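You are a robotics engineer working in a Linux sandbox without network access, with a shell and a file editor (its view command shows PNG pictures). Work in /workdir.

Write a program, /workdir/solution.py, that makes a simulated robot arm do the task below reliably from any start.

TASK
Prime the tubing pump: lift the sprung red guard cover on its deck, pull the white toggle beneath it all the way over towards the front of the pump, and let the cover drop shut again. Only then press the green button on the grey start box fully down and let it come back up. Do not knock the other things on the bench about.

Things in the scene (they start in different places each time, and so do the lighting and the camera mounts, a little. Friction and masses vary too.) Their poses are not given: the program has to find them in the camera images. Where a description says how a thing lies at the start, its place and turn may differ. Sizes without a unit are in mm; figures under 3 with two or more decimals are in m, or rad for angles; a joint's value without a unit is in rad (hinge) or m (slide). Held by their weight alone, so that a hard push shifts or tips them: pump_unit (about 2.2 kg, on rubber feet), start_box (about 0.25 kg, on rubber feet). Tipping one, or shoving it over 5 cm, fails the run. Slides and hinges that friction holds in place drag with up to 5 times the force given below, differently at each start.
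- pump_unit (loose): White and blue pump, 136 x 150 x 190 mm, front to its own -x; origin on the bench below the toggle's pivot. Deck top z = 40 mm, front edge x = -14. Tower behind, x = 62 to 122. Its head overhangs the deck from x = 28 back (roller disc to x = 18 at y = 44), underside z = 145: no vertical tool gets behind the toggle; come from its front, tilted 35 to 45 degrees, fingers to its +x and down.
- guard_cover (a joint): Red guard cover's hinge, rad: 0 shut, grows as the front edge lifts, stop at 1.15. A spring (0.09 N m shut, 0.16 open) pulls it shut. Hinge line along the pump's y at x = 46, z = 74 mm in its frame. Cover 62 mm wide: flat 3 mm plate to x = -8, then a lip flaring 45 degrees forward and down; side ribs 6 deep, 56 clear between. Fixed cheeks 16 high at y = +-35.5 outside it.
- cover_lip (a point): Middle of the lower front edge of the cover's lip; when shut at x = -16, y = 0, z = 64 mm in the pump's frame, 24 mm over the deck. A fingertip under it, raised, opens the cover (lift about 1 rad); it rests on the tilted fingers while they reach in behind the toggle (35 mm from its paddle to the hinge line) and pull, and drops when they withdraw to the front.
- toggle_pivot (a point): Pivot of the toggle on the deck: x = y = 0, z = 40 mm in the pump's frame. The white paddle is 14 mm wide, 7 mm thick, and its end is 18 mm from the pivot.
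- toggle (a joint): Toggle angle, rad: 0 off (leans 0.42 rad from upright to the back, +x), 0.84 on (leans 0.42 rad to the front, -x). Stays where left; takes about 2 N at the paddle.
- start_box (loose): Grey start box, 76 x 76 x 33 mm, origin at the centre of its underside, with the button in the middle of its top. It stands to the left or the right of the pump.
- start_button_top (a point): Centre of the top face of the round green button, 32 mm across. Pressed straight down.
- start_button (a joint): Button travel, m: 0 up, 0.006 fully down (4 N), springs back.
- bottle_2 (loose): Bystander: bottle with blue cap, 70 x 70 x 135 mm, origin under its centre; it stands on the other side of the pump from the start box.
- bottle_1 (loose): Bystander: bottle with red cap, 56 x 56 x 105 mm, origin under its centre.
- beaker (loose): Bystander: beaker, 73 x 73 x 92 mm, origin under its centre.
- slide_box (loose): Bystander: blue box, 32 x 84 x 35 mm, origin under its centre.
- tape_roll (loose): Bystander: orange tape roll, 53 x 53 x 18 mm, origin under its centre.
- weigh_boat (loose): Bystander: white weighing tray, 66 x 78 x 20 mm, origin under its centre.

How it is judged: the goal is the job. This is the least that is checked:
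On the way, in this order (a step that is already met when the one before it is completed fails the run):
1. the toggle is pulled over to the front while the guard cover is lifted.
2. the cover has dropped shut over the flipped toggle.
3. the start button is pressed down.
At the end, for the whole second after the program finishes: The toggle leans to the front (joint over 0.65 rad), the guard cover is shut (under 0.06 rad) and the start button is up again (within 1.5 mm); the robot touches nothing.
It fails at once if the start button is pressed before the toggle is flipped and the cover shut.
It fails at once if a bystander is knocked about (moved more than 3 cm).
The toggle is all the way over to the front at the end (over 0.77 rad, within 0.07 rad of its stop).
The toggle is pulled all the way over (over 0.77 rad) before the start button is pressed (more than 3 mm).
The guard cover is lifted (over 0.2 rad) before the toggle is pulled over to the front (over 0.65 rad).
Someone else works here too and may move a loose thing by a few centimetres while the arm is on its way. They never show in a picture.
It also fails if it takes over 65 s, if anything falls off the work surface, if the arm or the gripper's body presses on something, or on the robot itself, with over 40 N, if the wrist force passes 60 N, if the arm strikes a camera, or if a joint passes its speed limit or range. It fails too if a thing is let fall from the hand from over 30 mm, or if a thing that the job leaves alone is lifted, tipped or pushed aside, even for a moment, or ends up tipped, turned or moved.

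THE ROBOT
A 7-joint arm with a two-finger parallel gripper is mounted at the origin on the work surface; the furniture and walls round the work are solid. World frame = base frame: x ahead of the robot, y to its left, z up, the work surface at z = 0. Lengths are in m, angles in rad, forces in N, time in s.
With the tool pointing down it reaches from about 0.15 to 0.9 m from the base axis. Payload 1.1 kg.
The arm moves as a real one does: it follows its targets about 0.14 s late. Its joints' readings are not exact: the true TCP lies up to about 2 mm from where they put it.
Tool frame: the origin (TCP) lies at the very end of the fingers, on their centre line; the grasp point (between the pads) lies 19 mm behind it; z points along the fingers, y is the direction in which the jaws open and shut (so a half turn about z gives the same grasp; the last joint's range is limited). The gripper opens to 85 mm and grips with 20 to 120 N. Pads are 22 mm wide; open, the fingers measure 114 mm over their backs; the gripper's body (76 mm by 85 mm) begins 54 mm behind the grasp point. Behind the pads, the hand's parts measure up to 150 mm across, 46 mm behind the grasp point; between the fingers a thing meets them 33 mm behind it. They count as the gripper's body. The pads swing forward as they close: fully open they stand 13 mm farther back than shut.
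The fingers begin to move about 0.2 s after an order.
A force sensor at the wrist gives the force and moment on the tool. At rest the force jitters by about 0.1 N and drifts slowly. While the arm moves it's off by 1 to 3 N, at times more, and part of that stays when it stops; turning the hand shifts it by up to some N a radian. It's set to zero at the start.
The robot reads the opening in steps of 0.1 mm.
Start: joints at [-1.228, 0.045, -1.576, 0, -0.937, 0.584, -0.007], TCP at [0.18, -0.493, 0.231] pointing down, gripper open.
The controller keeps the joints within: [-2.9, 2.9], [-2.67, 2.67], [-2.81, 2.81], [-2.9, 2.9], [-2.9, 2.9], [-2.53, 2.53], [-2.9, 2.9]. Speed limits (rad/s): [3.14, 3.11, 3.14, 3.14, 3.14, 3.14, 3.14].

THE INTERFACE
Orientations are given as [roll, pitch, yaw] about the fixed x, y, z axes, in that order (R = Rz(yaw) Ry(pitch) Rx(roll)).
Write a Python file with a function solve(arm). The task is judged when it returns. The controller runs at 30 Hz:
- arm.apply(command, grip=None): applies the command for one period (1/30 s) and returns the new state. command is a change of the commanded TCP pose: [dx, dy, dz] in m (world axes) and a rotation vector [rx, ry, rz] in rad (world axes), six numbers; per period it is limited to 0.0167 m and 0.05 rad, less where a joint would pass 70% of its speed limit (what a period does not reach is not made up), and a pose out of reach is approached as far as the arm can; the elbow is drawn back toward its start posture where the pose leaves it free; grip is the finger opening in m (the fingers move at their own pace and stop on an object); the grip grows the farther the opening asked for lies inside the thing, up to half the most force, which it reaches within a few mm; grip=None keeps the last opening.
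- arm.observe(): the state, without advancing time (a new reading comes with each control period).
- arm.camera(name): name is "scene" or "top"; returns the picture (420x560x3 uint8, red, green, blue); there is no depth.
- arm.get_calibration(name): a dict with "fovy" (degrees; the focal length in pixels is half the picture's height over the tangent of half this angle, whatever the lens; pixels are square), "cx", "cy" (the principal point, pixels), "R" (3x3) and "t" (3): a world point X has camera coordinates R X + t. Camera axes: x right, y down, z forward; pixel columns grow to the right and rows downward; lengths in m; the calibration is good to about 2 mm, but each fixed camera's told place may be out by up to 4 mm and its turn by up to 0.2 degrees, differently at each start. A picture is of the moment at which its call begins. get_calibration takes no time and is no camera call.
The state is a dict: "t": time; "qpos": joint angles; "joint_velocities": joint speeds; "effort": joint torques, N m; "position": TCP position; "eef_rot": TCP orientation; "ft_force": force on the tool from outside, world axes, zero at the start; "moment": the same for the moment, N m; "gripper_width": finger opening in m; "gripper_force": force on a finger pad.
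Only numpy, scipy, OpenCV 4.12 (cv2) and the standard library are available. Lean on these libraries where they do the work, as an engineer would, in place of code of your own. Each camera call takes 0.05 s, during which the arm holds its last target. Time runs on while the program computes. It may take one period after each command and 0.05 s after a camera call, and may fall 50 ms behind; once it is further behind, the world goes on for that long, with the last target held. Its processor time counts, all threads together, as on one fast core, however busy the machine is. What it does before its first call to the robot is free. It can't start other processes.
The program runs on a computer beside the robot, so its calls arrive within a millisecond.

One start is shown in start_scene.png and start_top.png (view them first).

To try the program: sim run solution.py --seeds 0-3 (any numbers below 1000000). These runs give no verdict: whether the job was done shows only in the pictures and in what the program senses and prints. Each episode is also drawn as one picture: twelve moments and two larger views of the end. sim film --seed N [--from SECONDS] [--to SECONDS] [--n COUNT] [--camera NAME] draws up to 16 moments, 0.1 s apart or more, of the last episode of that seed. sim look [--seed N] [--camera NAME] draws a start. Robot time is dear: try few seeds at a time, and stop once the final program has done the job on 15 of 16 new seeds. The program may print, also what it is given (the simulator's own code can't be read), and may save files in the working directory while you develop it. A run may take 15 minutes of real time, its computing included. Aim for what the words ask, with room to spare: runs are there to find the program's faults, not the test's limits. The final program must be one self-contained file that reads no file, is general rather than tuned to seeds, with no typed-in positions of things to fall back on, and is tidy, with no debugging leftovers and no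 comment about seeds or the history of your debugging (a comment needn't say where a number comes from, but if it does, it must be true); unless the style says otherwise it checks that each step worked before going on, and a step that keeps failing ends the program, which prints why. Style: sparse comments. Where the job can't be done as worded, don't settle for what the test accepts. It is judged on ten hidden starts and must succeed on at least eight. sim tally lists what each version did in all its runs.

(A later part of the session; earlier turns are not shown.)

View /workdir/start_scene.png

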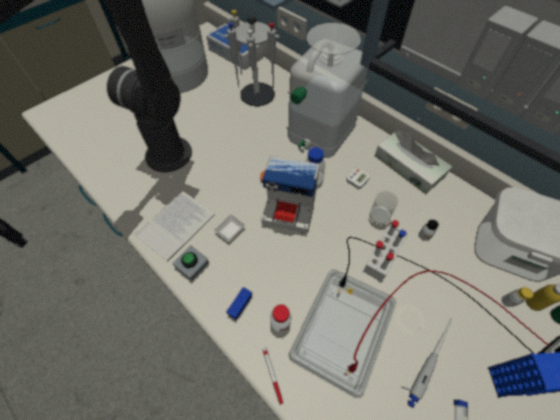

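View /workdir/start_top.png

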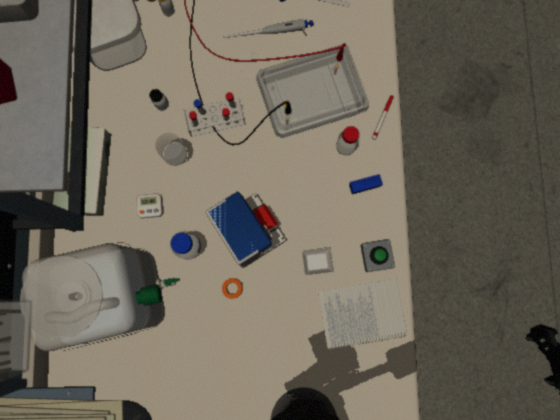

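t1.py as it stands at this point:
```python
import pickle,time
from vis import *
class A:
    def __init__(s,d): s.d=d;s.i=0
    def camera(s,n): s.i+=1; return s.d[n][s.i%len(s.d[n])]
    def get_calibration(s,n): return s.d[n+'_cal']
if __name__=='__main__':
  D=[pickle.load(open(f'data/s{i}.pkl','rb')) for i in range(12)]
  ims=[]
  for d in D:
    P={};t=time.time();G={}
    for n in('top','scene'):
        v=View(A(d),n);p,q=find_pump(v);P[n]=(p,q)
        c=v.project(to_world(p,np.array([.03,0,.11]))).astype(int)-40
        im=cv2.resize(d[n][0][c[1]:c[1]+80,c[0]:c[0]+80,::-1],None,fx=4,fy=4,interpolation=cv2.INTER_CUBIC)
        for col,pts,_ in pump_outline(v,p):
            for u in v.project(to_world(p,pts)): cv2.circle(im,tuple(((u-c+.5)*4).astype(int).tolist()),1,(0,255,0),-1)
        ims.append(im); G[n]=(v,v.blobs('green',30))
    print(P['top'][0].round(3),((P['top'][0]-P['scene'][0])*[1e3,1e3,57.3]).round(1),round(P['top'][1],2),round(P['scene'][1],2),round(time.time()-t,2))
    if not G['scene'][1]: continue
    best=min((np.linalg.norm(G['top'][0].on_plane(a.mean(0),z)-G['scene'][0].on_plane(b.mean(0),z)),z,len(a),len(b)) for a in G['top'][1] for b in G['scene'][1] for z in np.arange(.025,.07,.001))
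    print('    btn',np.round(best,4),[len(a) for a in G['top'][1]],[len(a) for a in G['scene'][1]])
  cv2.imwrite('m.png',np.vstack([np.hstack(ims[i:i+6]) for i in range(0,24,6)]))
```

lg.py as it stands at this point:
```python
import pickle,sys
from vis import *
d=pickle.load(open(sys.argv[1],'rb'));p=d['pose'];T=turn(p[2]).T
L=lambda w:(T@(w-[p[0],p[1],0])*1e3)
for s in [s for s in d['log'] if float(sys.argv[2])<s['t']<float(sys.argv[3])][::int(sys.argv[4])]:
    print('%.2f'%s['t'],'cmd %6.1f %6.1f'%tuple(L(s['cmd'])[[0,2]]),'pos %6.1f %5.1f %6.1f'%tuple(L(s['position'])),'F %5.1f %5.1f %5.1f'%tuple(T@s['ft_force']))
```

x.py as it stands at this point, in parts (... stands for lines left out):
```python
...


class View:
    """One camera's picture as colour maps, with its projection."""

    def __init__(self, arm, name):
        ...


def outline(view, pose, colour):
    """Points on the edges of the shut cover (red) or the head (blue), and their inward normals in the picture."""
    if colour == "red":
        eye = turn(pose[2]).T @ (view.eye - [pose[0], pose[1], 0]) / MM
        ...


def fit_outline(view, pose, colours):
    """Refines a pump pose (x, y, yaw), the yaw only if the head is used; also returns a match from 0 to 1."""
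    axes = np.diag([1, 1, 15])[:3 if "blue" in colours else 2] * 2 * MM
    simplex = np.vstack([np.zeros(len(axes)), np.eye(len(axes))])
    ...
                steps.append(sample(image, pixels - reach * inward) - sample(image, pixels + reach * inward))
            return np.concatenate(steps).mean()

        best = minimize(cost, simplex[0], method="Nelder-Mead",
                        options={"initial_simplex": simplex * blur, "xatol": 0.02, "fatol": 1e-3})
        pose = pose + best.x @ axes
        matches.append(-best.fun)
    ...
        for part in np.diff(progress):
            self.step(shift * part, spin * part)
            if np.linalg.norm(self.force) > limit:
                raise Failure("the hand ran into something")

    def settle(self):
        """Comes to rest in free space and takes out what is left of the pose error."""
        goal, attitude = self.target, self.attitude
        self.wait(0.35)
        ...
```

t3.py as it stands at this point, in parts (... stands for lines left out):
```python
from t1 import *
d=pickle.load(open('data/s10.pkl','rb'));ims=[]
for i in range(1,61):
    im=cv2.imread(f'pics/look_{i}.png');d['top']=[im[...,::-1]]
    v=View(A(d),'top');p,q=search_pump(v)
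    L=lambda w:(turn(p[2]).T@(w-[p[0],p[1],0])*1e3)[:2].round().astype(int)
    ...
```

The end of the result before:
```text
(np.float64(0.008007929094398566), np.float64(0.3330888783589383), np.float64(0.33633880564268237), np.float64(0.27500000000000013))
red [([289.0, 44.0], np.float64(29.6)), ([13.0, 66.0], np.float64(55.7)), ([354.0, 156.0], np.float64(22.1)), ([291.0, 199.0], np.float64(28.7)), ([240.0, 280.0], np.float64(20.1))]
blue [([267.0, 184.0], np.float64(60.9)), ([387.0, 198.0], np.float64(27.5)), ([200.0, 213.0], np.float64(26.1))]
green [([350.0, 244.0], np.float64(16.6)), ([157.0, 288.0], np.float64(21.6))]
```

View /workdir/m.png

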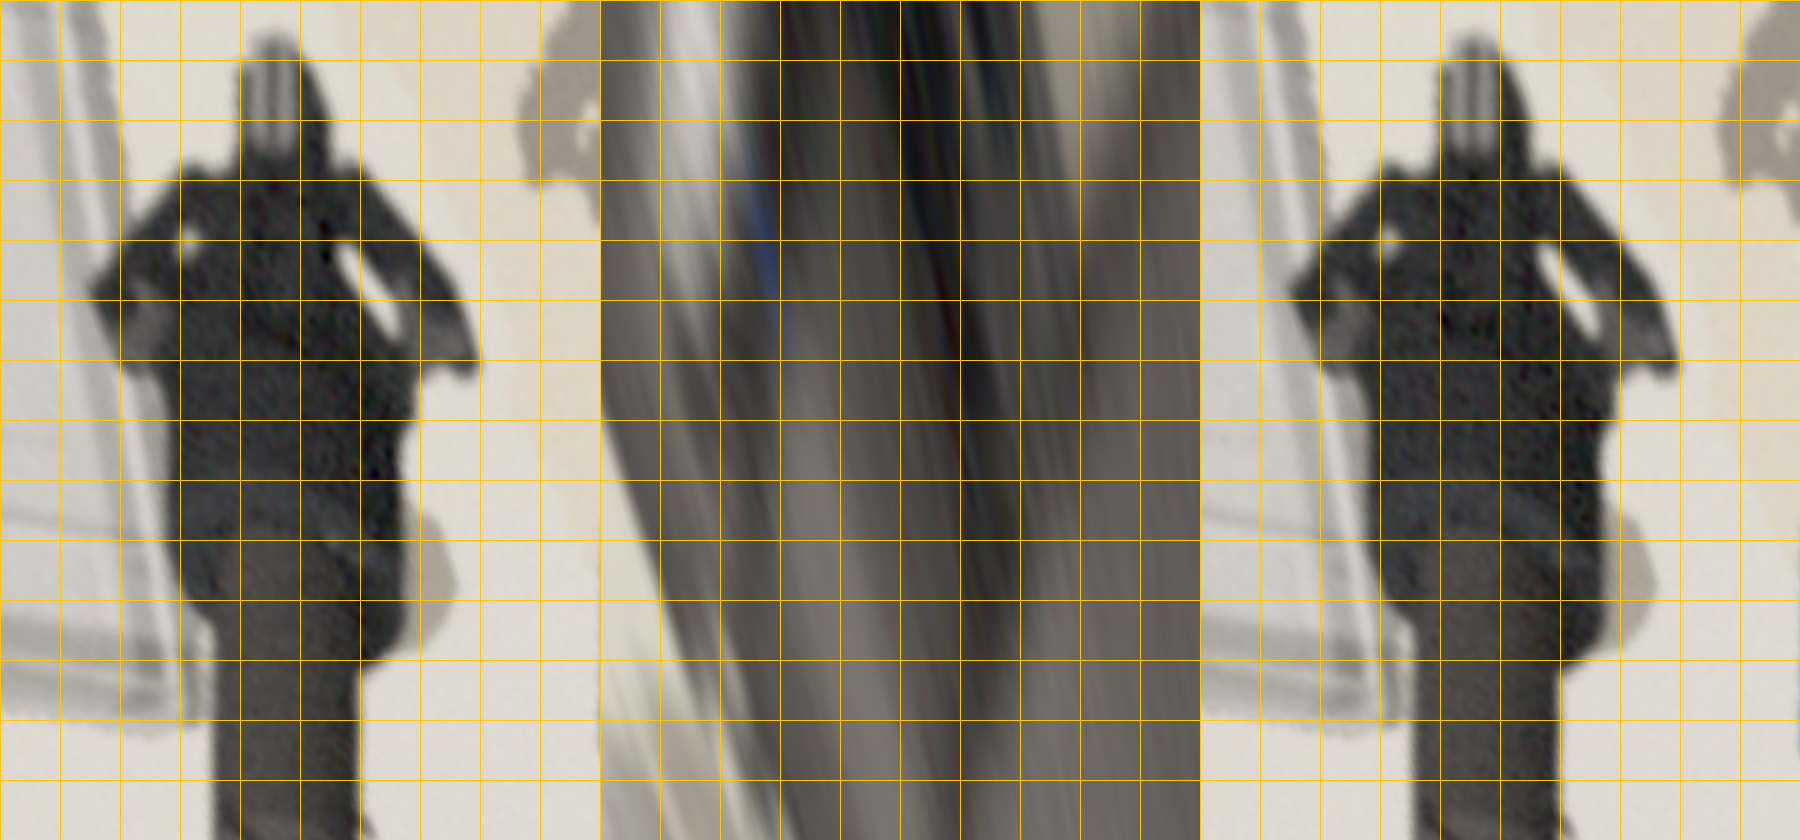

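```bash
cd /workdir; cat > solution.py <<'E'
"""Primes the tubing pump: lifts the guard, pulls the toggle, lets the guard shut, presses start.

World quantities are in m. Points in the pump's frame and in the tool's frame are in mm.
"""
from itertools import product

import cv2
import numpy as np
from scipy.ndimage import map_coordinates, median_filter
from scipy.optimize import minimize
from scipy.spatial.transform import Rotation, Slerp

MM = 1e-3
RATE = 30
ATTEMPTS = 3
X, Y, Z = np.eye(3)

TRAVEL_HEIGHT = 0.235
BUTTON_HEIGHT = 0.055
BUTTON_RADIUS = 0.016
BUTTON_TRAVEL = 0.006
BOTTLES = {"red": (0.022, 0.028, 0.105), "blue": (0.026, 0.035, 0.135)}  # cap radius, radius, height

HINGE = np.array([46.0, 0, 74])
LIP = np.array([-16.0, 0, 64])
LIP_FACE = np.array([-12.0, 0, 70])
COVER_TOP = np.array([4.0, 0, 75.5])
PADDLE_OFF = np.array([10.5, 0, 55.0])  # the paddle's rear top edge, which the fingers bear on
PADDLE_ON = np.array([-4.1, 0, 57.9])
PAD_HALF = 11
TIP_CORNERS = np.array(list(product((-PAD_HALF, PAD_HALF), (-7, 7), (0,))))
TILT = 35


class Failure(Exception):
    pass


def unit(vector):
    return vector / np.linalg.norm(vector)


def turn(yaw):
    c, s = np.cos(yaw), np.sin(yaw)
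    return np.array([[c, -s, 0], [s, c, 0], [0, 0, 1]])


def to_world(pose, points):
    return MM * np.asarray(points) @ turn(pose[2]).T + [pose[0], pose[1], 0]


def to_pump(pose, points):
    return (points - [pose[0], pose[1], 0]) @ turn(pose[2]) / MM


# Seeing

def patch(xs, ys, z):
    return np.array(list(product(np.linspace(*xs, 4), np.linspace(*ys, 9), [z])))


PATCHES = {"red": patch((-10, 10), (-26, 26), 75), "blue": patch((33, 57), (-68, 68), 190)}
LIP_PATCH = patch((-13, -11), (-24, 24), 70)


class View:
    """One camera's picture as colour maps, with its projection."""

    def __init__(self, arm, name):
        picture = np.mean([arm.camera(name) for _ in range(2)], axis=0, dtype=np.float32)
        cal = arm.get_calibration(name)
        h, w = picture.shape[:2]
        self.R, self.t = np.asarray(cal["R"]), np.asarray(cal["t"])
        self.eye = -self.R.T @ self.t
        self.centre = np.array([cal["cx"], cal["cy"]])
        self.focal = h / 2 / np.tan(np.radians(cal["fovy"]) / 2)
        # The bench fills the middle of the picture and serves as the white reference.
        white = np.percentile(picture[h // 4:3 * h // 4:3, w // 4:3 * w // 4:3], 75, axis=(0, 1))
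        r, g, b = cv2.split(picture / white.astype(np.float32))
        threshold = 0.25 * np.maximum.reduce([r, g, b]) + 0.05
        self.chroma = {"red": r - np.maximum(g, b), "green": g - np.maximum(r, b), "blue": b - r}
        self.mask = {colour: (c > threshold).astype(np.float32) for colour, c in self.chroma.items()}
        self.orange = g - b > 0.25 * (r - g)

    def project(self, points):
        local = points @ self.R.T + self.t
        return self.centre + self.focal * local[..., :2] / local[..., 2:]

    def on_plane(self, pixels, z):
        flat = (pixels - self.centre) / self.focal
        rays = np.concatenate([flat, np.ones_like(flat[..., :1])], axis=-1) @ self.R
        return self.eye + rays * (z - self.eye[2]) / rays[..., 2:]

    def sample(self, image, points, offsets=0):
        return map_coordinates(image, (self.project(points) + offsets).T[::-1], order=1)

    def blobs(self, mask, z, width=3):
        """Centre, radius and roundness of each blob at least `width` pixels wide, taken to lie at height z."""
        kernel = cv2.getStructuringElement(cv2.MORPH_ELLIPSE, (width, width))
        opened = cv2.morphologyEx(mask.astype(np.uint8), cv2.MORPH_OPEN, kernel)
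        for contour in cv2.findContours(opened, cv2.RETR_EXTERNAL, cv2.CHAIN_APPROX_NONE)[0]:
            if len(contour) >= 12:
                rim = self.on_plane(contour[:, 0], z)[:, :2].astype(np.float32) / MM
                centre, radius = cv2.minEnclosingCircle(rim)
                yield np.array([*centre, z / MM]) * MM, radius * MM, cv2.contourArea(rim) / (np.pi * radius ** 2)


def outline(view, pose, colour):
    """Points on the edges of the shut cover (red) or the head (blue), and their inward normals in the picture."""
    if colour == "red":
        edges = [((-17, -27, 65), (-17, 27, 65))]
        for side in (-1, 1):
            z = 69 if side * to_pump(pose, view.eye)[1] > 31 else 75
            edges.append(((-10, 31 * side, z), (20, 31 * side, z)))
    else:
        edges = [((28, -68, 187), (28, 68, 187))] + [((33, y, 187), (58, y, 187)) for y in (-73, 73)]
    middle = view.project(to_world(pose, PATCHES[colour].mean(0)))
    points, normals = [], []
    for a, b in edges:
        line = np.linspace(a, b, int(np.linalg.norm(np.subtract(a, b)) / 2.5))
        first, last = view.project(to_world(pose, [a, b]))
        normal = unit(last - first)[::-1] * [-1, 1]
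        points.extend(line)
        normals.extend([normal * np.sign(normal @ (middle - first))] * len(line))
    return np.array(points), np.array(normals)


def fit_outline(view, pose, colours):
    """Refines a pump pose (x, y, yaw), the yaw only if the head is used; also returns a match from 0 to 1."""
    axes = np.diag([2 * MM, 2 * MM, 0.03])[:3 if "blue" in colours else 2]
    simplex = np.vstack([np.zeros(len(axes)), np.eye(len(axes))])
    matches = []
    for maps, blur, reach in ((view.mask, 2.0, 2.5), (view.mask, 1.0, 1.5), (view.chroma, 0.5, 1.0)):
        parts = [(cv2.GaussianBlur(maps[c], None, blur), *outline(view, pose, c)) for c in colours]

        def cost(change):
            steps = []
            for image, points, inward in parts:
                edge = to_world(pose + change @ axes, points)
                steps.append(view.sample(image, edge, -reach * inward) - view.sample(image, edge, reach * inward))
            return np.concatenate(steps).mean()

        best = minimize(cost, simplex[0], method="Nelder-Mead",
                        options={"initial_simplex": simplex * blur, "xatol": 0.02, "fatol": 1e-3})
        pose = pose + best.x @ axes
        matches.append(-best.fun)
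    return pose, matches[1]


def find_pump(view, last=None):
    def overlap(pose):
        return np.prod([view.sample(view.mask[c], to_world(pose, p)).mean() for c, p in PATCHES.items()])

    guesses = [np.array([*(centre - back * turn(yaw) @ X)[:2], yaw])
               for centre, radius, _ in view.blobs(view.mask["red"], HINGE[2] * MM) if radius > 0.015
               for yaw in np.radians(np.arange(0, 360, 8)) for back in (0, 0.012)]
    guesses = sorted(guesses, key=overlap)[-5:] + ([] if last is None else [last])
    fits = [fit_outline(view, guess, ("red", "blue")) for guess in guesses]
    pose, match = max(fits, key=lambda fit: fit[1], default=(None, 0))
    if match < 0.45:
        raise Failure("the pump is not to be seen")
    return pose


def find_button(view, near=None):
    """The centre of the button's top, or None unless it is in full view."""
    discs = [(roundness, centre) for centre, radius, roundness in view.blobs(view.mask["green"], BUTTON_HEIGHT)
             if abs(radius - BUTTON_RADIUS) < 0.003 and roundness > 0.75
             and (near is None or np.linalg.norm(centre - near) < 0.08)]
    return max(discs, key=lambda disc: disc[0], default=(0, None))[1]


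def find_bottle(view, pump, colour):
    cap, _, height = BOTTLES[colour]
    mask = view.mask[colour] * ~view.orange if colour == "red" else view.mask[colour]
    caps = []
    for centre, radius, roundness in view.blobs(mask, height, width=11):
        x, y, _ = to_pump(pump, centre)
        if abs(radius - cap) < 0.005 and roundness > 0.7 and not (-20 < x < 130 and abs(y) < 80):
            caps.append(centre)
    return min(caps, key=lambda centre: np.linalg.norm(centre[:2] - pump[:2]), default=None)


class Bench:
    """Where the top camera last saw things; `bias` moves that to the mean of both cameras."""

    def __init__(self, arm):
        self.arm = arm
        self.pump = self.button = None
        self.bottles = {}
        self.look()
        if self.button is None:
            raise Failure("the start button is not to be seen")
        other, match = fit_outline(View(arm, "scene"), self.pump, ("red",))
        self.bias = (other - self.pump) / 2 if match > 0.5 else np.zeros(3)

    def look(self):
        self.look_at_button()
        self.pump = find_pump(self.view, self.pump)
        for colour in BOTTLES:
            centre = find_bottle(self.view, self.pump, colour)
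            if centre is not None:
                self.bottles[colour] = centre

    def look_at_button(self):
        self.view = View(self.arm, "top")
        centre = find_button(self.view, self.button)
        if centre is not None:
            self.button = centre
        return centre is not None

    def has_changed(self):
        def landmarks():
            return np.vstack([to_world(self.pump, [0 * X, 80 * X]), self.button, *self.bottles.values()])

        before = landmarks()
        self.look()
        return np.linalg.norm(landmarks()[:len(before)] - before, axis=1).max() > 0.006

    def cover_is_down(self):
        view = View(self.arm, "top")
        return view.sample(view.mask["red"], to_world(self.pump, LIP_PATCH)).mean() > 0.6

    def obstacles(self, with_box):
        """Upright cylinders (x, y, radius, height): the bottles, and the start box or else the pump's tower."""
        parts = []
        for colour, centre in self.bottles.items():
            cap, radius, height = BOTTLES[colour]
            parts += [(centre, cap, height), (centre, radius, height - 0.015)]
        if with_box:
            parts += [(self.button, 0.022, BUTTON_HEIGHT)]
        else:
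            parts += [(centre, 0.015, 0.19) for centre in to_world(self.pump, patch((35, 112), (-65, 65), 0))]
        return np.array([(*(centre + self.bias)[:2], radius, height) for centre, radius, height in parts])


# Planning

def hand_surface():
    """Points on the closed hand: fingers and knuckles as a slab of varying width, then the round body."""
    points = []
    for back in np.arange(0, 106, 5):
        wide = np.interp(back, [0, 35, 40, 80, 105], [8, 14, 32, 64, 62])
        thick = np.interp(back, [35, 40, 50], [PAD_HALF, 14, 18])
        points += product((-thick, 0, thick), np.linspace(-wide, wide, 11), [-back])
    for back, angle in product(np.arange(73, 200, 7), np.radians(np.arange(0, 360, 15))):
        points.append((39 * np.cos(angle), 43 * np.sin(angle), -back))
    return np.array(points)


HAND_SURFACE = hand_surface()


def clearance(attitude, positions, obstacles):
    points = (attitude.apply(HAND_SURFACE) * MM + np.asarray(positions)[:, None]).reshape(-1, 1, 3)
    beside = np.linalg.norm(points[..., :2] - obstacles[:, :2], axis=-1) - obstacles[:, 2]
    gaps = np.array([beside, points[..., 2] - obstacles[:, 3]])
    return (np.linalg.norm(gaps.clip(min=0), axis=0) + gaps.max(axis=0).clip(max=0)).min()


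class Stance:
    """The hand in the pump's frame: tilted from upright, leaned sideways in the fingers' plane, shifted along y."""

    def __init__(self, tilt, lean, side=0):
        self.rotation = Rotation.from_euler("YX", [180 - tilt, lean], degrees=True)
        self.normal = -self.rotation.apply(X)
        self.inward = np.cross(Y, self.normal)
        self.side = side * Y
        self.awkwardness = 0.5 * (TILT - tilt) + 0.2 * abs(lean) + 0.2 * abs(side)
        corners = self.rotation.apply(TIP_CORNERS)
        lead = (corners @ self.inward).max() * self.inward
        self.upper_edge = lead + PAD_HALF * self.normal
        self.lower_edge = lead - PAD_HALF * self.normal

    def with_upper_edge_at(self, x, z):
        return [x, 0, z] - self.upper_edge + self.side

    def under_lip(self, angle):
        lip = HINGE + Rotation.from_rotvec(angle * Y).apply(LIP - HINGE)
        return lip + 11 * self.inward - self.upper_edge + self.side

    def behind(self, paddle, gap=0):
        return paddle + (PAD_HALF + gap) * self.normal + 7 * self.inward


class PumpFrame:
    def __init__(self, bench):
        self.rotation = Rotation.from_rotvec(bench.pump[2] * Z)
        self.origin = to_world(bench.pump, np.zeros(3)) + bench.bias

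    def point(self, local):
        return self.origin + self.rotation.apply(local) * MM

    def direction(self, local):
        return self.rotation.apply(unit(local))

    def attitude(self, stance):
        return self.rotation * stance.rotation


def choose_stances(bench, frame):
    """The plainest stances for hooking the lip and pulling the toggle that keep clear of the neighbours."""
    obstacles = bench.obstacles(with_box=True)

    def choose(stances, path):
        best, best_merit, best_gap = None, -np.inf, 0
        for stance in sorted(stances, key=lambda s: s.awkwardness):
            gap = clearance(frame.attitude(stance), frame.point(path(stance)), obstacles) / MM
            merit = min(gap, 14) - stance.awkwardness / 2
            if merit > best_merit:
                best, best_merit, best_gap = stance, merit, gap
            if gap >= 14:
                break
        if best_gap < 0:
            raise Failure("there is no room for the hand in front of the pump")
        return best

    hook = choose([Stance(*s) for s in product((TILT, 30, 25), range(-24, 25, 8), (0, -10, 10))],
                  lambda s: [s.with_upper_edge_at(-22, 48), s.with_upper_edge_at(-25, 70)])
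    pull = choose([Stance(TILT, lean) for lean in range(-20, 21, 5)],
                  lambda s: [s.behind(PADDLE_ON), s.under_lip(0.75)])
    return hook, pull


def choose_press_attitude(bench):
    """Upright, with the hand's width along the bench unless the pump or a bottle is in the way."""
    obstacles = bench.obstacles(with_box=False)
    lowest = [bench.button + bench.bias - BUTTON_TRAVEL * Z]

    def upright(swing):
        return Rotation.from_euler("ZY", [90 + swing, 180], degrees=True)

    return upright(max(range(-45, 91, 15),
                       key=lambda swing: min(clearance(upright(swing), lowest, obstacles) / MM, 30) - abs(swing) / 20))


# Moving

def ease(seconds):
    return (1 - np.cos(np.linspace(0, np.pi, round(seconds * RATE) + 1)[1:])) / 2


class Hand:
    """Force-guarded moves of the closed gripper."""

    def __init__(self, arm):
        self.arm = arm
        self.state = arm.observe()
        self.bias = np.zeros(3)
        self.adopt_pose()

    @property
    def position(self):
        return np.array(self.state["position"])

    @property
    def force(self):
        return self.state["ft_force"] - self.bias

    def adopt_pose(self):
        self.target, self.attitude = self.position, Rotation.from_euler("xyz", self.state["eef_rot"])

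    def step(self, target, attitude):
        spin = (attitude * self.attitude.inv()).as_rotvec()
        self.state = self.arm.apply(np.concatenate([target - self.target, spin]), grip=0.0)
        self.target, self.attitude = target, attitude

    def wait(self, seconds):
        """Holds still and returns the mean force."""
        forces = []
        for _ in range(round(seconds * RATE)):
            self.step(self.target, self.attitude)
            forces.append(self.force)
        return np.mean(forces, axis=0)

    def tare(self):
        self.wait(0.2)
        self.bias = self.bias + self.wait(0.15)

    def follow(self, path, attitude, seconds, limit):
        turning = Slerp([0, 1], Rotation.concatenate([self.attitude, attitude]))
        limit += np.linalg.norm(self.force)
        for share in ease(seconds):
            self.step(path(share), turning(share))
            if np.linalg.norm(self.force) > limit:
                raise Failure("the hand ran into something")

    def move(self, goal, attitude=None, speed=0.2, limit=12):
        start, attitude = self.target, self.attitude if attitude is None else attitude
        seconds = max(np.linalg.norm(goal - start) / speed, (attitude * self.attitude.inv()).magnitude() / 0.7)
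        self.follow(lambda share: start + share * (goal - start), attitude, seconds + 0.25, limit)

    def rise(self):
        self.move(np.array([*self.target[:2], TRAVEL_HEIGHT]))

    def settle(self):
        """Comes to rest in free space and takes out what is left of the pose error."""
        goal, attitude = self.target, self.attitude
        self.wait(0.4)
        if np.linalg.norm(self.position - goal) > 0.002:
            self.adopt_pose()
            self.move(goal, attitude)
            self.wait(0.4)
        if np.linalg.norm(self.position - goal) > 0.005:
            raise Failure("the arm did not reach its target")

    def creep(self, direction, reach, speed):
        """Moves slowly in a line, yielding the opposing force after each period."""
        for _ in range(round(reach / speed * RATE)):
            self.step(self.target + direction * speed / RATE, self.attitude)
            yield -self.force @ direction

    def touch(self, what, direction, reach, speed=0.008):
        self.tare()
        if not any(force > 2.5 for force in self.creep(direction, reach, speed)):
            raise Failure(f"the fingers did not find {what}")
        return self.position - 0.3 * MM * direction


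# The job

def approach_pump(hand, bench):
    """Brings the fingertip to just above the cover, starting over whenever something has been moved."""
    for _ in range(ATTEMPTS + 1):
        frame = PumpFrame(bench)
        hook, pull = choose_stances(bench, frame)
        for height in (TRAVEL_HEIGHT / MM, 110):
            hand.move(frame.point(hook.with_upper_edge_at(-25, height)), frame.attitude(hook), speed=0.25)
            hand.settle()
            if bench.has_changed():
                break
        else:
            return frame, hook, pull
        hand.rise()
    raise Failure("the things on the bench keep moving")


def feel_cover(hand, frame, hook):
    """Corrects the frame's height on the cover's top and its depth on the sloping lip."""
    top = COVER_TOP - hook.lower_edge + hook.side
    hand.move(frame.point(top + 7 * Z), speed=0.06, limit=6)
    height_error = (hand.touch("the cover", -Z, 0.016) - frame.point(top)) @ Z
    if abs(height_error) > 0.005:
        raise Failure("the cover is not at its height")
    frame.origin += height_error * Z

    forward = frame.direction(X)
    face = LIP_FACE - hook.upper_edge + hook.side
    hand.move(frame.point(top + 7 * Z), speed=0.05)
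    hand.move(frame.point(hook.with_upper_edge_at(-24, 93)), speed=0.08)
    hand.move(frame.point(face - 12 * X), speed=0.06, limit=6)
    error = hand.touch("the cover's lip", forward, 0.026) - frame.point(face)
    frame.origin += (error @ (forward - Z)) * forward
    hand.move(frame.point(face - 11 * X), speed=0.04)


def swing_cover(hand, frame, stances, angles, seconds):
    """Carries the lip along its arc on the fingertip while going from one stance to the other."""
    def path(share):
        first, last = (stance.under_lip(np.interp(share, [0, 1], angles)) for stance in stances)
        return frame.point(first + share * (last - first))

    hand.follow(path, frame.attitude(stances[1]), seconds, limit=16)


def lift_cover(hand, bench, frame, hook, pull):
    hand.move(frame.point(hook.with_upper_edge_at(-22, 48)), speed=0.04, limit=6)
    hand.tare()
    hand.move(frame.point(hook.with_upper_edge_at(-10.5, 48)), speed=0.02, limit=8)
    hand.wait(0.15)
    hand.move(frame.point(hook.under_lip(0) - X), speed=0.02)
    swing_cover(hand, frame, (hook, pull), (0, 0.93), seconds=2.2)
    if bench.cover_is_down():
        raise Failure("the cover did not come up")


def pull_toggle(hand, frame, pull):
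    normal = frame.direction(pull.normal)
    stroke = (PADDLE_OFF - PADDLE_ON) @ pull.normal * MM
    hand.move(frame.point(pull.behind(PADDLE_OFF, gap=5)), speed=0.02, limit=16)
    contact = hand.touch("the toggle", -normal, stroke + 0.01, speed=0.006) @ normal
    # A paddle met well forward of its off position was left there by an earlier attempt.
    expected = frame.point(pull.behind(PADDLE_OFF)) @ normal
    end = (contact if contact > expected - 0.003 else expected) - stroke

    for force in hand.creep(frame.direction(PADDLE_ON - PADDLE_OFF + Z), 0.02, speed=0.007):
        if force > 22:
            raise Failure("the toggle is stuck")
        if hand.position @ normal < end + 0.002:
            break
    if not any(force > 12 for force in hand.creep(frame.direction(-X - 0.3 * Z), 0.009, speed=0.005)):
        raise Failure("the fingers slipped off the toggle")
    hand.wait(0.3)
    if hand.position @ normal > end + 0.001:
        raise Failure("the toggle stopped short")


def release_cover(hand, frame, hook, pull):
    """Backs out from under the cover, lowering it most of the way before it drops."""
    hand.move(hand.target + 0.005 * frame.direction(X + Z), speed=0.02)
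    hand.move(frame.point(pull.under_lip(0.75)), speed=0.04, limit=16)
    swing_cover(hand, frame, (pull, hook), (0.75, 0.3), seconds=1.2)


def leave_pump(hand, frame, hook):
    forward = frame.direction(X)
    depth = (hand.target - frame.point(hook.with_upper_edge_at(-25, 0))) @ forward
    hand.move(hand.target - max(depth, 0) * forward, speed=0.03)
    hand.wait(0.2)
    hand.rise()
    hand.wait(0.2)


def flip_toggle(hand, bench):
    frame, hook, pull = approach_pump(hand, bench)
    try:
        feel_cover(hand, frame, hook)
        if bench.has_changed():
            raise Failure("something was moved")
        lift_cover(hand, bench, frame, hook, pull)
        try:
            pull_toggle(hand, frame, pull)
        finally:
            release_cover(hand, frame, hook, pull)
    finally:
        leave_pump(hand, frame, hook)


def check_cover_shut(hand, bench):
    hand.wait(0.1)
    bench.look()
    if not bench.cover_is_down():
        raise Failure("the cover did not drop shut")


def sight_button(hand, bench):
    """Looks at the button, swinging the arm aside about its base if it blocks the view."""
    for swing in (0, -0.35, -0.7, 0.5):
        if swing:
            hand.move(turn(swing) @ [*bench.button[:2], TRAVEL_HEIGHT], speed=0.25)
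        hand.wait(0.2)
        if bench.look_at_button():
            return
    raise Failure("the start button is not to be seen")


def sprung_travel(samples):
    """How far the button's spring pushed back, from (height, force) samples ordered from free air to the stop."""
    heights, forces = np.transpose(samples)
    free = np.flatnonzero(median_filter(forces, 3) < np.median(forces[:10]) + 0.55)
    return heights[free[-1]] - heights.min()


def press_button(hand, bench):
    def hover(height):
        hand.move(np.array([*(bench.button + bench.bias)[:2], height]), choose_press_attitude(bench), speed=0.25)

    sight_button(hand, bench)
    try:
        for height in (TRAVEL_HEIGHT, BUTTON_HEIGHT + 0.04):
            hover(height)
            hand.wait(0.2)
            before = bench.button
            if bench.look_at_button() and np.linalg.norm(bench.button - before) > 0.004:
                hover(height)
        hand.move(hand.target - 0.031 * Z, speed=0.08)
        hand.settle()
        hand.tare()

        down = []
        for force in hand.creep(-Z, 0.021, speed=0.008):
            down.append((hand.position[2], force))
            if force > 7:
                break
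        else:
            raise Failure("the fingers missed the button")
        hand.wait(0.3)
        up = [(hand.position[2], -force) for force in hand.creep(Z, 0.016, speed=0.01)]
        if sprung_travel(down) < BUTTON_TRAVEL - 0.0008:
            raise Failure("the button did not go fully down")
        if sprung_travel(up[::-1]) < BUTTON_TRAVEL - 0.0015:
            raise Failure("the button did not come back up")
    finally:
        hand.rise()


def attempt(step, hand, bench):
    for _ in range(ATTEMPTS):
        try:
            return step(hand, bench)
        except Failure as reason:
            print(f"{step.__name__}: {reason}")
    raise Failure(f"{step.__name__} failed {ATTEMPTS} times")


def solve(arm):
    try:
        bench = Bench(arm)
        hand = Hand(arm)
        for step in (flip_toggle, check_cover_shut, press_button):
            attempt(step, hand, bench)
        print("Done: toggle on, cover shut, start button pressed and released.")
    except Failure as reason:
        print(f"Stopped: {reason}")
E
cat > dbg.py <<'E'

# ---- development wrapper
import pickle
class Rec:
    def __init__(s,arm): s.a=arm;s.log=[];s.pics=[];s.cmd=np.array(arm.observe()['position']);s.k=0
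    def apply(s,c,grip=None):
        st=s.a.apply(c,grip=grip);s.cmd=s.cmd+c[:3];s.log.append(dict(st,cmd=s.cmd));return st
    def observe(s): return s.a.observe()
    def camera(s,n):
        p=s.a.camera(n);s.k+=1
        if s.k%2: s.pics.append((s.a.observe()['t'],n,p))
        return p
    def get_calibration(s,n): return s.a.get_calibration(n)
G={}
def wrap(name,post=None):
    f=globals()[name]
    def g(*a,**k):
        arm=G['arm'];i=len(arm.log);t=arm.observe()['t'];r=None
        try:
            r=f(*a,**k);return r
        finally:
            F=max([np.linalg.norm(s['ft_force']) for s in arm.log[i:]],default=0)
            print('%s %.1f-%.1f F%.1f'%(name,t,arm.observe()['t'],F),post(r,*a) if post else '')
    globals()[name]=g
def _cs(r,b,f):
    G['o']=f.origin.copy();G['f']=f;G['b']=b
    if r is None: return
    return b.pump.round(3),(b.bias*1e3).round(1),[((s.rotation.as_euler('YXZ',degrees=True)[:2]).round().tolist(),float(s.side[1]),round(1e3*clearance(f.attitude(s),f.point([p]),b.obstacles(True)))) for s,p in zip(r,(r[0].with_upper_edge_at(-22,48),r[1].behind(PADDLE_ON)))],{c:to_pump(b.pump,x)[:2].round().tolist() for c,x in dict(b.bottles,g=b.button).items()}
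wrap('choose_stances',_cs)
wrap('feel_cover',lambda r,h,f,s:(f.rotation.inv().apply(f.origin-G['o'])*1e3).round(1))
wrap('lift_cover');wrap('release_cover');wrap('leave_pump');wrap('press_button',lambda r,h,b:b.button.round(3))
_t=Hand.touch
def _touch(s,*a,**k):
    G['pre']=max(np.linalg.norm(x['ft_force']) for x in G['arm'].log[-85:]);G['c']=_t(s,*a,**k);return G['c']
Hand.touch=_touch
wrap('pull_toggle',lambda r,h,f,p:'insertF %.1f contact err %.1f travel %.1f'%(G['pre'],(G['c']-f.point(p.behind(PADDLE_OFF)))@f.direction(p.normal)*1e3,(G['c']-h.position)@f.direction(p.normal)*1e3))
wrap('sprung_travel',lambda r,s:'%.1f bottom %.1f'%(r*1e3,min(x[0] for x in s)*1e3))
_solve=solve
def solve(arm):
    arm=G['arm']=Rec(arm)
    try: _solve(arm)
    finally:
        f=G['f'];name='logs/%d.pkl'%int(abs(arm.get_calibration('top')['t'][0])*1e7);print(name,'qmax',np.abs([s['qpos'] for s in arm.log]).max(0).round(1))
        pickle.dump(dict(log=arm.log,pics=arm.pics,cal={n:arm.get_calibration(n) for n in('top','scene')},pose=np.array([*f.origin[:2],f.rotation.as_rotvec()[2]])),open(name,'wb'))
E
mkdir -p logs; cat > t5.py <<'E'
import pickle,time
from t1 import A
from solution import *
d=pickle.load(open('data/s10.pkl','rb'))
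for i in range(1,61):
    d['top']=[cv2.imread(f'pics/look_{i}.png')[...,::-1]];t=time.time()
    try:
        b=Bench(A(d));b.bias*=0;f=PumpFrame(b);r=choose_stances(b,f)
    except Failure as e: print(99+i,e);continue
    at=choose_press_attitude(b);c=clearance(at,[b.button],b.obstacles(False))
    if r[0].awkwardness or len(b.bottles)<2 or c<.03: print(99+i,[((s.rotation.as_euler('YXZ',degrees=True)[:2]).round().tolist(),float(s.side[1]),round(1e3*clearance(f.attitude(s),f.point([p]),b.obstacles(True)))) for s,p in zip(r,(r[0].with_upper_edge_at(-22,48),r[1].behind(PADDLE_ON)))],{c:to_pump(b.pump,x)[:2].round().tolist() for c,x in dict(b.bottles,g=b.button).items()},round(c,3),round(time.time()-t,2))
E
python3 t5.py; cat solution.py dbg.py > x.py; sim run x.py --seeds 2-3
```

```text
122 [([145.0, 0.0], 10.0, 12), ([145.0, 5.0], 0.0, 19)] {'red': [-72.0, -88.0], 'blue': [-105.0, 120.0], 'g': [331.0, -16.0]} 0.165 0.25
134 [([145.0, 0.0], 0.0, 100), ([145.0, 0.0], 0.0, 140)] {'red': [-249.0, -227.0], 'blue': [-273.0, 72.0], 'g': [182.0, 110.0]} 0.029 0.27
135 [([150.0, 24.0], 10.0, 15), ([145.0, 0.0], 0.0, 17)] {'red': [-95.0, -48.0], 'blue': [-25.0, 213.0], 'g': [446.0, 5.0]} 0.28 0.29
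136 [([145.0, -8.0], 0.0, 14), ([145.0, 0.0], 0.0, 42)] {'red': [-9.0, -166.0], 'blue': [303.0, 240.0], 'g': [-92.0, 15.0]} 0.071 0.26
138 [([155.0, 24.0], 0.0, 14), ([145.0, 0.0], 0.0, 25)] {'red': [-114.0, -37.0], 'blue': [346.0, -37.0], 'g': [-29.0, 221.0]} 0.105 0.28
142 [([145.0, 8.0], 0.0, 25), ([145.0, 0.0], 0.0, 21)] {'red': [-77.0, -97.0], 'blue': [-140.0, 127.0], 'g': [332.0, 67.0]} 0.166 0.25
145 [([145.0, 24.0], 0.0, 20), ([145.0, 0.0], 0.0, 21)] {'red': [-93.0, -67.0], 'blue': [318.0, 203.0], 'g': [-73.0, 139.0]} 0.067 0.27
151 [([145.0, 16.0], 0.0, 23), ([145.0, 5.0], 0.0, 16)] {'red': [-116.0, -232.0], 'blue': [-87.0, -98.0], 'g': [353.0, -47.0]} 0.187 0.33
seed 2: ran (41.52 s, 0.75 s of it while the program computed)
  peaks (forces smoothed over 0.04 s; joint_speed as a share of its limit): {'wrist_N': 17.39, 'joint_speed': 0.3}
  printed:
    choose_stances 0.3-0.3 F0.0 (array([ 0.49 , -0.063,  0.922]), array([-1.6,  1.4,  0. ]), [([145.0, 0.0], 0.0, 49), ([145.0, 0.0], 0.0, 80)], {'red': [64.0, -235.0], 'blue': [285.0, 209.0], 'g': [-115.0, -106.0]})
    feel_cover 4.6-11.3 F10.0 [-4.3  0.  -1.3]
    lift_cover 11.6-16.6 F8.6 
    pull_toggle 16.6-23.1 F17.6 insertF 11.0 contact err 2.1 travel 10.6
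    release_cover 23.1-26.1 F11.3 
    leave_pump 26.1-28.3 F4.5 
    sprung_travel 39.1-39.1 F0.0 6.3 bottom 48.8
    sprung_travel 39.1-39.1 F0.0 6.5 bottom 48.7
    press_button 28.8-40.2 F14.1 [ 0.506 -0.217  0.055]
    Done: toggle on, cover shut, start button pressed and released.
    logs/938415.pkl qmax [1.2 0.3 2.1 0.7 1.  0.8 1.4]
seed 3: ran (43.66 s, 0.72 s of it while the program computed)
  peaks (forces smoothed over 0.04 s; joint_speed as a share of its limit): {'wrist_N': 12.11, 'joint_speed': 0.32}
  printed:
    choose_stances 0.4-0.4 F0.0 (array([0.577, 0.085, 2.175]), array([ 0.9, -0.1,  0. ]), [([145.0, 0.0], 0.0, 85), ([145.0, 0.0], 0.0, 126)], {'red': [-244.0, 35.0], 'blue': [261.0, -50.0], 'g': [-191.0, 207.0]})
    feel_cover 5.4-13.0 F5.5 [ 1.6  0.  -1.4]
    lift_cover 13.2-18.2 F8.1 
    pull_toggle 18.2-24.7 F10.7 insertF 10.7 contact err 2.2 travel 10.5
    release_cover 24.7-27.6 F7.9 
    leave_pump 27.6-29.9 F2.5 
    sprung_travel 41.3-41.3 F0.0 6.2 bottom 48.9
    sprung_travel 41.3-41.3 F0.0 6.8 bottom 48.7
    press_button 30.4-42.4 F12.3 [ 0.514 -0.189  0.055]
    Done: toggle on, cover shut, start button pressed and released.
    logs/867382.pkl qmax [1.2 0.7 1.7 0.4 1.  1.1 1.2]
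seed 2 drawn, picture: /workdir/pics/film_16_2.png
seed 3 drawn, picture: /workdir/pics/film_16_3.png
2 run
```

View /workdir/pics/film_16_2.png

```bash
cd /workdir; python3 lg.py logs/938415.pkl 9.8 15.5 4; echo; python3 lg.py logs/938415.pkl 19.6 24 3;echo; python3 lg.py logs/867382.pkl 21.4 25 3
```

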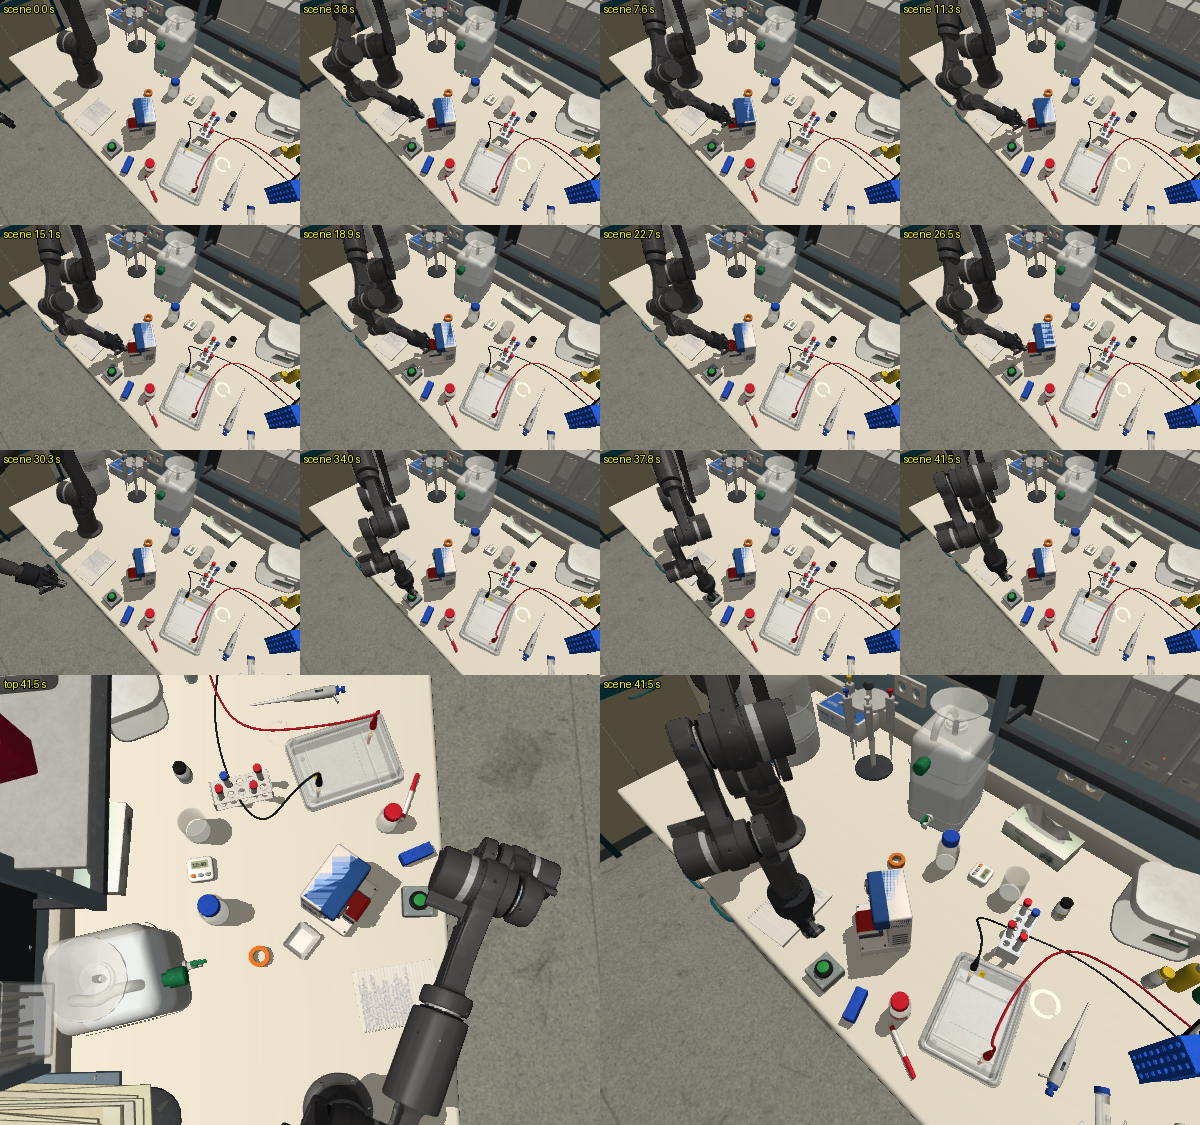

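```text
9.81 cmd  -26.8   62.4 pos  -28.8  -0.6   63.2 F  -0.4   0.1  -0.2
9.94 cmd  -25.7   62.4 pos  -28.2  -0.6   63.1 F  -0.7  -0.1  -0.2
10.07 cmd  -24.7   62.4 pos  -26.7  -0.4   62.9 F  -0.5  -0.1  -0.0
10.21 cmd  -23.6   62.4 pos  -25.2  -0.1   62.9 F  -0.5   0.0  -0.2
10.34 cmd  -22.5   62.4 pos  -23.9   0.1   62.8 F  -0.4  -0.0   0.0
10.47 cmd  -21.5   62.4 pos  -22.8   0.2   62.8 F  -0.5   0.1  -0.3
10.61 cmd  -20.4   62.4 pos  -21.7   0.3   62.8 F  -0.5  -0.2  -0.3
10.74 cmd  -19.3   62.4 pos  -20.6   0.3   62.7 F  -1.6   0.2   0.1
10.88 cmd  -20.0   62.4 pos  -20.3   0.1   62.5 F  -9.5   2.4   2.0
11.01 cmd  -23.8   62.4 pos  -20.4   0.1   62.5 F  -7.4   2.6   2.0
11.14 cmd  -28.4   62.4 pos  -22.8  -1.2   62.5 F  -0.1   0.5  -0.5
11.28 cmd  -31.6   62.4 pos  -27.0  -1.5   62.9 F   0.1   0.3   0.3
11.67 cmd  -32.0   62.1 pos  -32.0   0.0   62.4 F  -0.2   0.0  -0.2
11.80 cmd  -31.9   59.2 pos  -32.0   0.1   62.4 F  -0.2   0.2  -0.1
11.93 cmd  -31.6   54.3 pos  -32.0   0.6   61.2 F   0.0   0.1   0.6
12.07 cmd  -31.4   48.6 pos  -32.9  -1.3   56.6 F  -0.2  -0.3   0.0
12.20 cmd  -31.2   43.7 pos  -32.4  -1.2   50.3 F  -0.5  -0.6   0.2
12.33 cmd  -31.0   40.8 pos  -32.3  -0.6   44.7 F  -0.1  -0.2  -0.0
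12.47 cmd  -31.0   40.4 pos  -32.1  -0.5   41.8 F  -0.7  -0.2  -0.1
12.60 cmd  -31.0   40.4 pos  -31.8  -0.5   41.3 F  -0.6   0.0  -0.2
12.73 cmd  -31.0   40.4 pos  -31.5  -0.5   41.3 F  -0.4  -0.1  -0.1
12.87 cmd  -30.3   40.4 pos  -31.3  -0.5   41.3 F  -0.3   0.2   0.2
13.00 cmd  -28.3   40.4 pos  -30.5  -0.5   41.3 F  -0.5  -0.1  -0.1
13.13 cmd  -25.6   40.4 pos  -28.4  -0.3   41.2 F  -0.3   0.1   0.0
13.27 cmd  -22.8   40.4 pos  -25.7  -0.1   41.0 F   0.2   0.3  -0.1
13.40 cmd  -20.6   40.4 pos  -23.0   0.0   41.0 F  -0.4  -0.1  -0.1
13.53 cmd  -19.6   40.4 pos  -20.8   0.1   40.9 F  -0.2   0.2  -0.2
13.67 cmd  -19.5   40.4 pos  -19.9   0.2   40.9 F  -0.3  -0.1  -0.1
13.80 cmd  -19.5   40.9 pos  -19.8   0.1   40.9 F  -0.4  -0.1  -0.2
13.93 cmd  -19.6   42.7 pos  -19.8   0.1   40.9 F  -0.3  -0.2  -0.3
14.07 cmd  -19.6   45.1 pos  -19.8   0.1   41.0 F  -0.3  -0.2  -0.3
14.20 cmd  -19.7   47.0 pos  -19.3   0.2   43.4 F  -0.5  -0.1  -0.1
14.33 cmd  -18.7   47.5 pos  -19.5  -0.1   46.4 F   0.1   0.1  -0.2
14.47 cmd  -18.8   48.2 pos  -19.3  -0.6   47.8 F  -0.4   0.1  -0.1
14.60 cmd  -19.1   50.0 pos  -19.2  -0.3   48.8 F  -0.2   0.2  -0.1
14.73 cmd  -19.3   52.8 pos  -19.2  -0.2   50.7 F  -0.5   0.1  -0.8
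14.87 cmd  -19.5   56.4 pos  -19.7  -0.2   53.1 F  -1.8  -0.3  -2.4
15.00 cmd  -19.4   60.8 pos  -19.9  -0.2   56.7 F  -4.3   0.2  -2.3
15.13 cmd  -19.0   65.7 pos  -20.0  -0.3   61.1 F  -6.0   0.4  -1.8
15.27 cmd  -18.0   71.0 pos  -19.8  -0.3   66.1 F  -5.6   0.9  -2.1
15.40 cmd  -16.6   76.3 pos  -19.2  -0.3   71.5 F  -5.5   1.1  -1.2

19.63 cmd   27.6   57.2 pos   26.9  -1.6   58.4 F  -6.9  -0.4   3.0
19.73 cmd   27.6   57.2 pos   26.9  -1.6   58.4 F  -6.9  -0.2   3.0
19.83 cmd   27.6   57.2 pos   26.9  -1.6   58.4 F  -6.9  -0.1   3.1
19.93 cmd   27.1   56.8 pos   26.9  -1.6   58.3 F  -7.1  -0.2   3.2
20.03 cmd   26.6   56.5 pos   26.9  -1.6   58.1 F  -7.0  -0.6   3.4
20.13 cmd   26.1   56.2 pos   26.8  -1.4   57.8 F  -6.6  -0.9   2.9
20.23 cmd   25.7   55.8 pos   26.8  -1.3   57.5 F  -6.2  -0.8   2.5
20.33 cmd   25.2   55.5 pos   26.7  -1.2   57.2 F  -6.7  -1.2   2.9
20.43 cmd   24.7   55.1 pos   26.3  -1.2   56.8 F  -6.2  -1.2   2.4
20.53 cmd   24.2   54.8 pos   25.8  -1.2   56.4 F  -5.5  -1.5   1.5
20.63 cmd   23.7   54.4 pos   25.4  -1.1   56.0 F  -4.8  -1.3   1.3
20.73 cmd   23.2   54.1 pos   24.9  -1.1   55.6 F  -3.1  -1.7   0.9
20.83 cmd   22.6   54.1 pos   24.7  -1.2   55.5 F   0.3  -0.2   2.5
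20.93 cmd   21.9   54.3 pos   24.3  -1.2   55.5 F   3.2  -0.1   4.4
21.03 cmd   21.2   54.5 pos   23.6  -1.1   55.7 F   4.4  -0.2   7.3
21.13 cmd   20.6   54.6 pos   23.1  -1.1   55.8 F   4.5  -0.6   8.8
21.23 cmd   19.9   54.8 pos   22.6  -1.1   56.0 F   5.0  -0.4  10.3
21.33 cmd   19.2   55.0 pos   22.1  -1.1   56.1 F   5.2  -0.9  12.1
21.43 cmd   18.5   55.2 pos   21.7  -1.1   56.2 F   5.1  -1.4  13.4
21.53 cmd   17.9   55.4 pos   21.1  -1.1   56.3 F   5.1  -1.5  15.1
21.63 cmd   17.2   55.5 pos   20.6  -1.1   56.4 F   6.3  -1.7  15.3
21.73 cmd   16.5   55.7 pos   20.2  -1.1   56.5 F   6.2  -1.9  16.2
21.83 cmd   15.8   55.9 pos   19.6  -1.1   56.7 F   5.0  -1.6  13.9
21.93 cmd   15.1   56.1 pos   19.0  -1.1   56.9 F   4.2  -0.9  12.6
22.03 cmd   14.5   56.3 pos   18.4  -1.2   57.1 F   3.5  -0.5  11.1
22.13 cmd   13.8   56.4 pos   17.8  -1.2   57.2 F   2.9   0.1  10.1
22.23 cmd   13.1   56.6 pos   17.0  -1.2   57.3 F   3.2   0.1   9.1
22.33 cmd   12.4   56.8 pos   16.3  -1.2   57.3 F   5.0  -0.6   5.8
22.43 cmd   11.8   57.0 pos   15.3  -1.1   56.9 F   2.8  -0.5   5.4
22.53 cmd   11.2   57.1 pos   13.7  -1.2   56.5 F  -0.4  -0.1   4.8
22.63 cmd   10.7   56.9 pos   12.7  -1.1   56.4 F   0.6  -0.6   3.7
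22.73 cmd   10.2   56.8 pos   11.9  -1.0   56.5 F   6.2  -2.4  -1.1
22.83 cmd    9.7   56.6 pos   11.6  -0.8   56.7 F   7.9  -2.8  -1.8
22.93 cmd    9.7   56.6 pos   11.5  -0.7   56.8 F  10.8  -3.7  -2.3
23.03 cmd    9.7   56.6 pos   11.4  -0.7   56.8 F  10.6  -3.6  -1.2
23.13 cmd    9.7   56.6 pos   11.4  -0.7   56.8 F  10.6  -3.4  -1.2
23.23 cmd   10.1   57.0 pos   11.4  -0.7   56.8 F  10.7  -3.5  -1.2
23.33 cmd   10.9   57.8 pos   11.4  -0.6   56.9 F   8.9  -2.9  -1.0
23.43 cmd   12.0   58.9 pos   11.3  -0.4   57.2 F   6.5  -1.8  -1.9
23.53 cmd   12.9   59.8 pos   11.2  -0.3   57.6 F   4.0  -1.5  -1.9
23.63 cmd   13.3   60.2 pos   11.1  -0.0   57.9 F   0.9  -1.7  -1.7
23.73 cmd   12.9   60.7 pos   11.1   0.4   58.3 F  -1.7  -1.1  -1.5
23.83 cmd   11.8   62.2 pos   11.3   1.1   59.0 F  -2.0  -1.0  -1.7
23.93 cmd   10.2   64.6 pos   11.6   2.0   60.5 F  -2.1  -0.2  -2.5

21.41 cmd   27.6   57.0 pos   25.0  -1.1   58.7 F  -8.0  -0.5   4.1
21.51 cmd   27.5   56.9 pos   25.0  -1.2   58.6 F  -7.7  -0.1   4.0
21.61 cmd   27.0   56.6 pos   25.0  -1.2   58.5 F  -8.2  -0.2   4.6
21.71 cmd   26.5   56.2 pos   25.1  -1.0   58.1 F  -8.7  -0.8   5.1
21.81 cmd   26.0   55.9 pos   25.2  -0.9   57.4 F  -8.5  -0.6   5.1
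21.91 cmd   25.5   55.5 pos   25.4  -0.7   56.8 F  -7.9  -0.9   4.2
22.01 cmd   25.0   55.2 pos   25.5  -0.5   56.2 F  -7.2  -0.4   3.5
22.11 cmd   24.5   54.9 pos   25.7  -0.4   55.6 F  -7.8  -0.4   3.7
22.21 cmd   24.0   54.5 pos   25.9  -0.1   54.8 F  -4.5  -0.2   0.8
22.31 cmd   23.5   54.2 pos   26.2   0.1   53.8 F  -2.4  -0.4   0.1
22.41 cmd   22.9   54.2 pos   26.1   0.2   53.6 F   1.0  -0.0   0.8
22.51 cmd   22.2   54.4 pos   25.8   0.3   53.8 F   5.2  -1.3  -1.8
22.61 cmd   21.6   54.5 pos   25.1   0.3   54.1 F   5.0  -1.0  -1.7
22.71 cmd   20.9   54.7 pos   24.3   0.2   54.5 F   3.4  -0.1   0.2
22.81 cmd   20.2   54.9 pos   23.0   0.1   55.0 F   3.5   1.2  -1.2
22.91 cmd   19.5   55.1 pos   21.8  -0.0   55.5 F   3.6   1.4  -0.9
23.01 cmd   18.8   55.3 pos   20.5  -0.1   55.8 F   3.0   1.1  -0.8
23.11 cmd   18.2   55.4 pos   19.6  -0.0   55.9 F   4.9   0.9  -1.7
23.21 cmd   17.5   55.6 pos   18.7   0.0   56.1 F   4.7   0.7  -1.6
23.31 cmd   16.8   55.8 pos   17.7   0.0   56.2 F   4.4   0.3  -2.4
23.41 cmd   16.1   56.0 pos   16.9   0.0   56.3 F   4.4   0.4  -2.5
23.51 cmd   15.5   56.2 pos   16.2   0.0   56.6 F   5.5   0.2  -3.1
23.61 cmd   14.8   56.3 pos   15.8   0.0   56.6 F   6.7  -0.3  -4.1
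23.71 cmd   14.1   56.5 pos   15.6   0.1   56.7 F   7.7  -0.5  -4.5
23.81 cmd   13.4   56.7 pos   15.1   0.1   56.8 F   7.5  -0.6  -4.3
23.91 cmd   12.8   56.8 pos   13.5   0.0   57.3 F   4.0  -0.2  -1.5
24.01 cmd   12.4   56.6 pos   12.5  -0.1   57.6 F   4.1  -0.2  -1.9
24.11 cmd   11.9   56.5 pos   12.1  -0.0   57.6 F   4.5  -0.6  -1.6
24.21 cmd   11.4   56.3 pos   11.9   0.0   57.5 F   4.6  -0.5  -1.2
24.31 cmd   10.9   56.2 pos   11.4   0.0   57.4 F   4.5  -0.7  -1.0
24.41 cmd   10.4   56.1 pos   11.2   0.1   57.3 F   6.6  -1.8  -0.2
24.51 cmd   10.4   56.1 pos   11.2   0.1   57.3 F   7.4  -1.9   0.3
24.61 cmd   10.4   56.1 pos   11.2   0.1   57.3 F   7.6  -1.9   0.4
24.71 cmd   10.4   56.1 pos   11.2   0.1   57.3 F   7.5  -1.9   0.3
24.81 cmd   10.8   56.4 pos   11.2   0.1   57.3 F   7.6  -1.8   0.3
24.91 cmd   11.7   57.3 pos   11.2   0.1   57.3 F   7.5  -1.9   0.3
```

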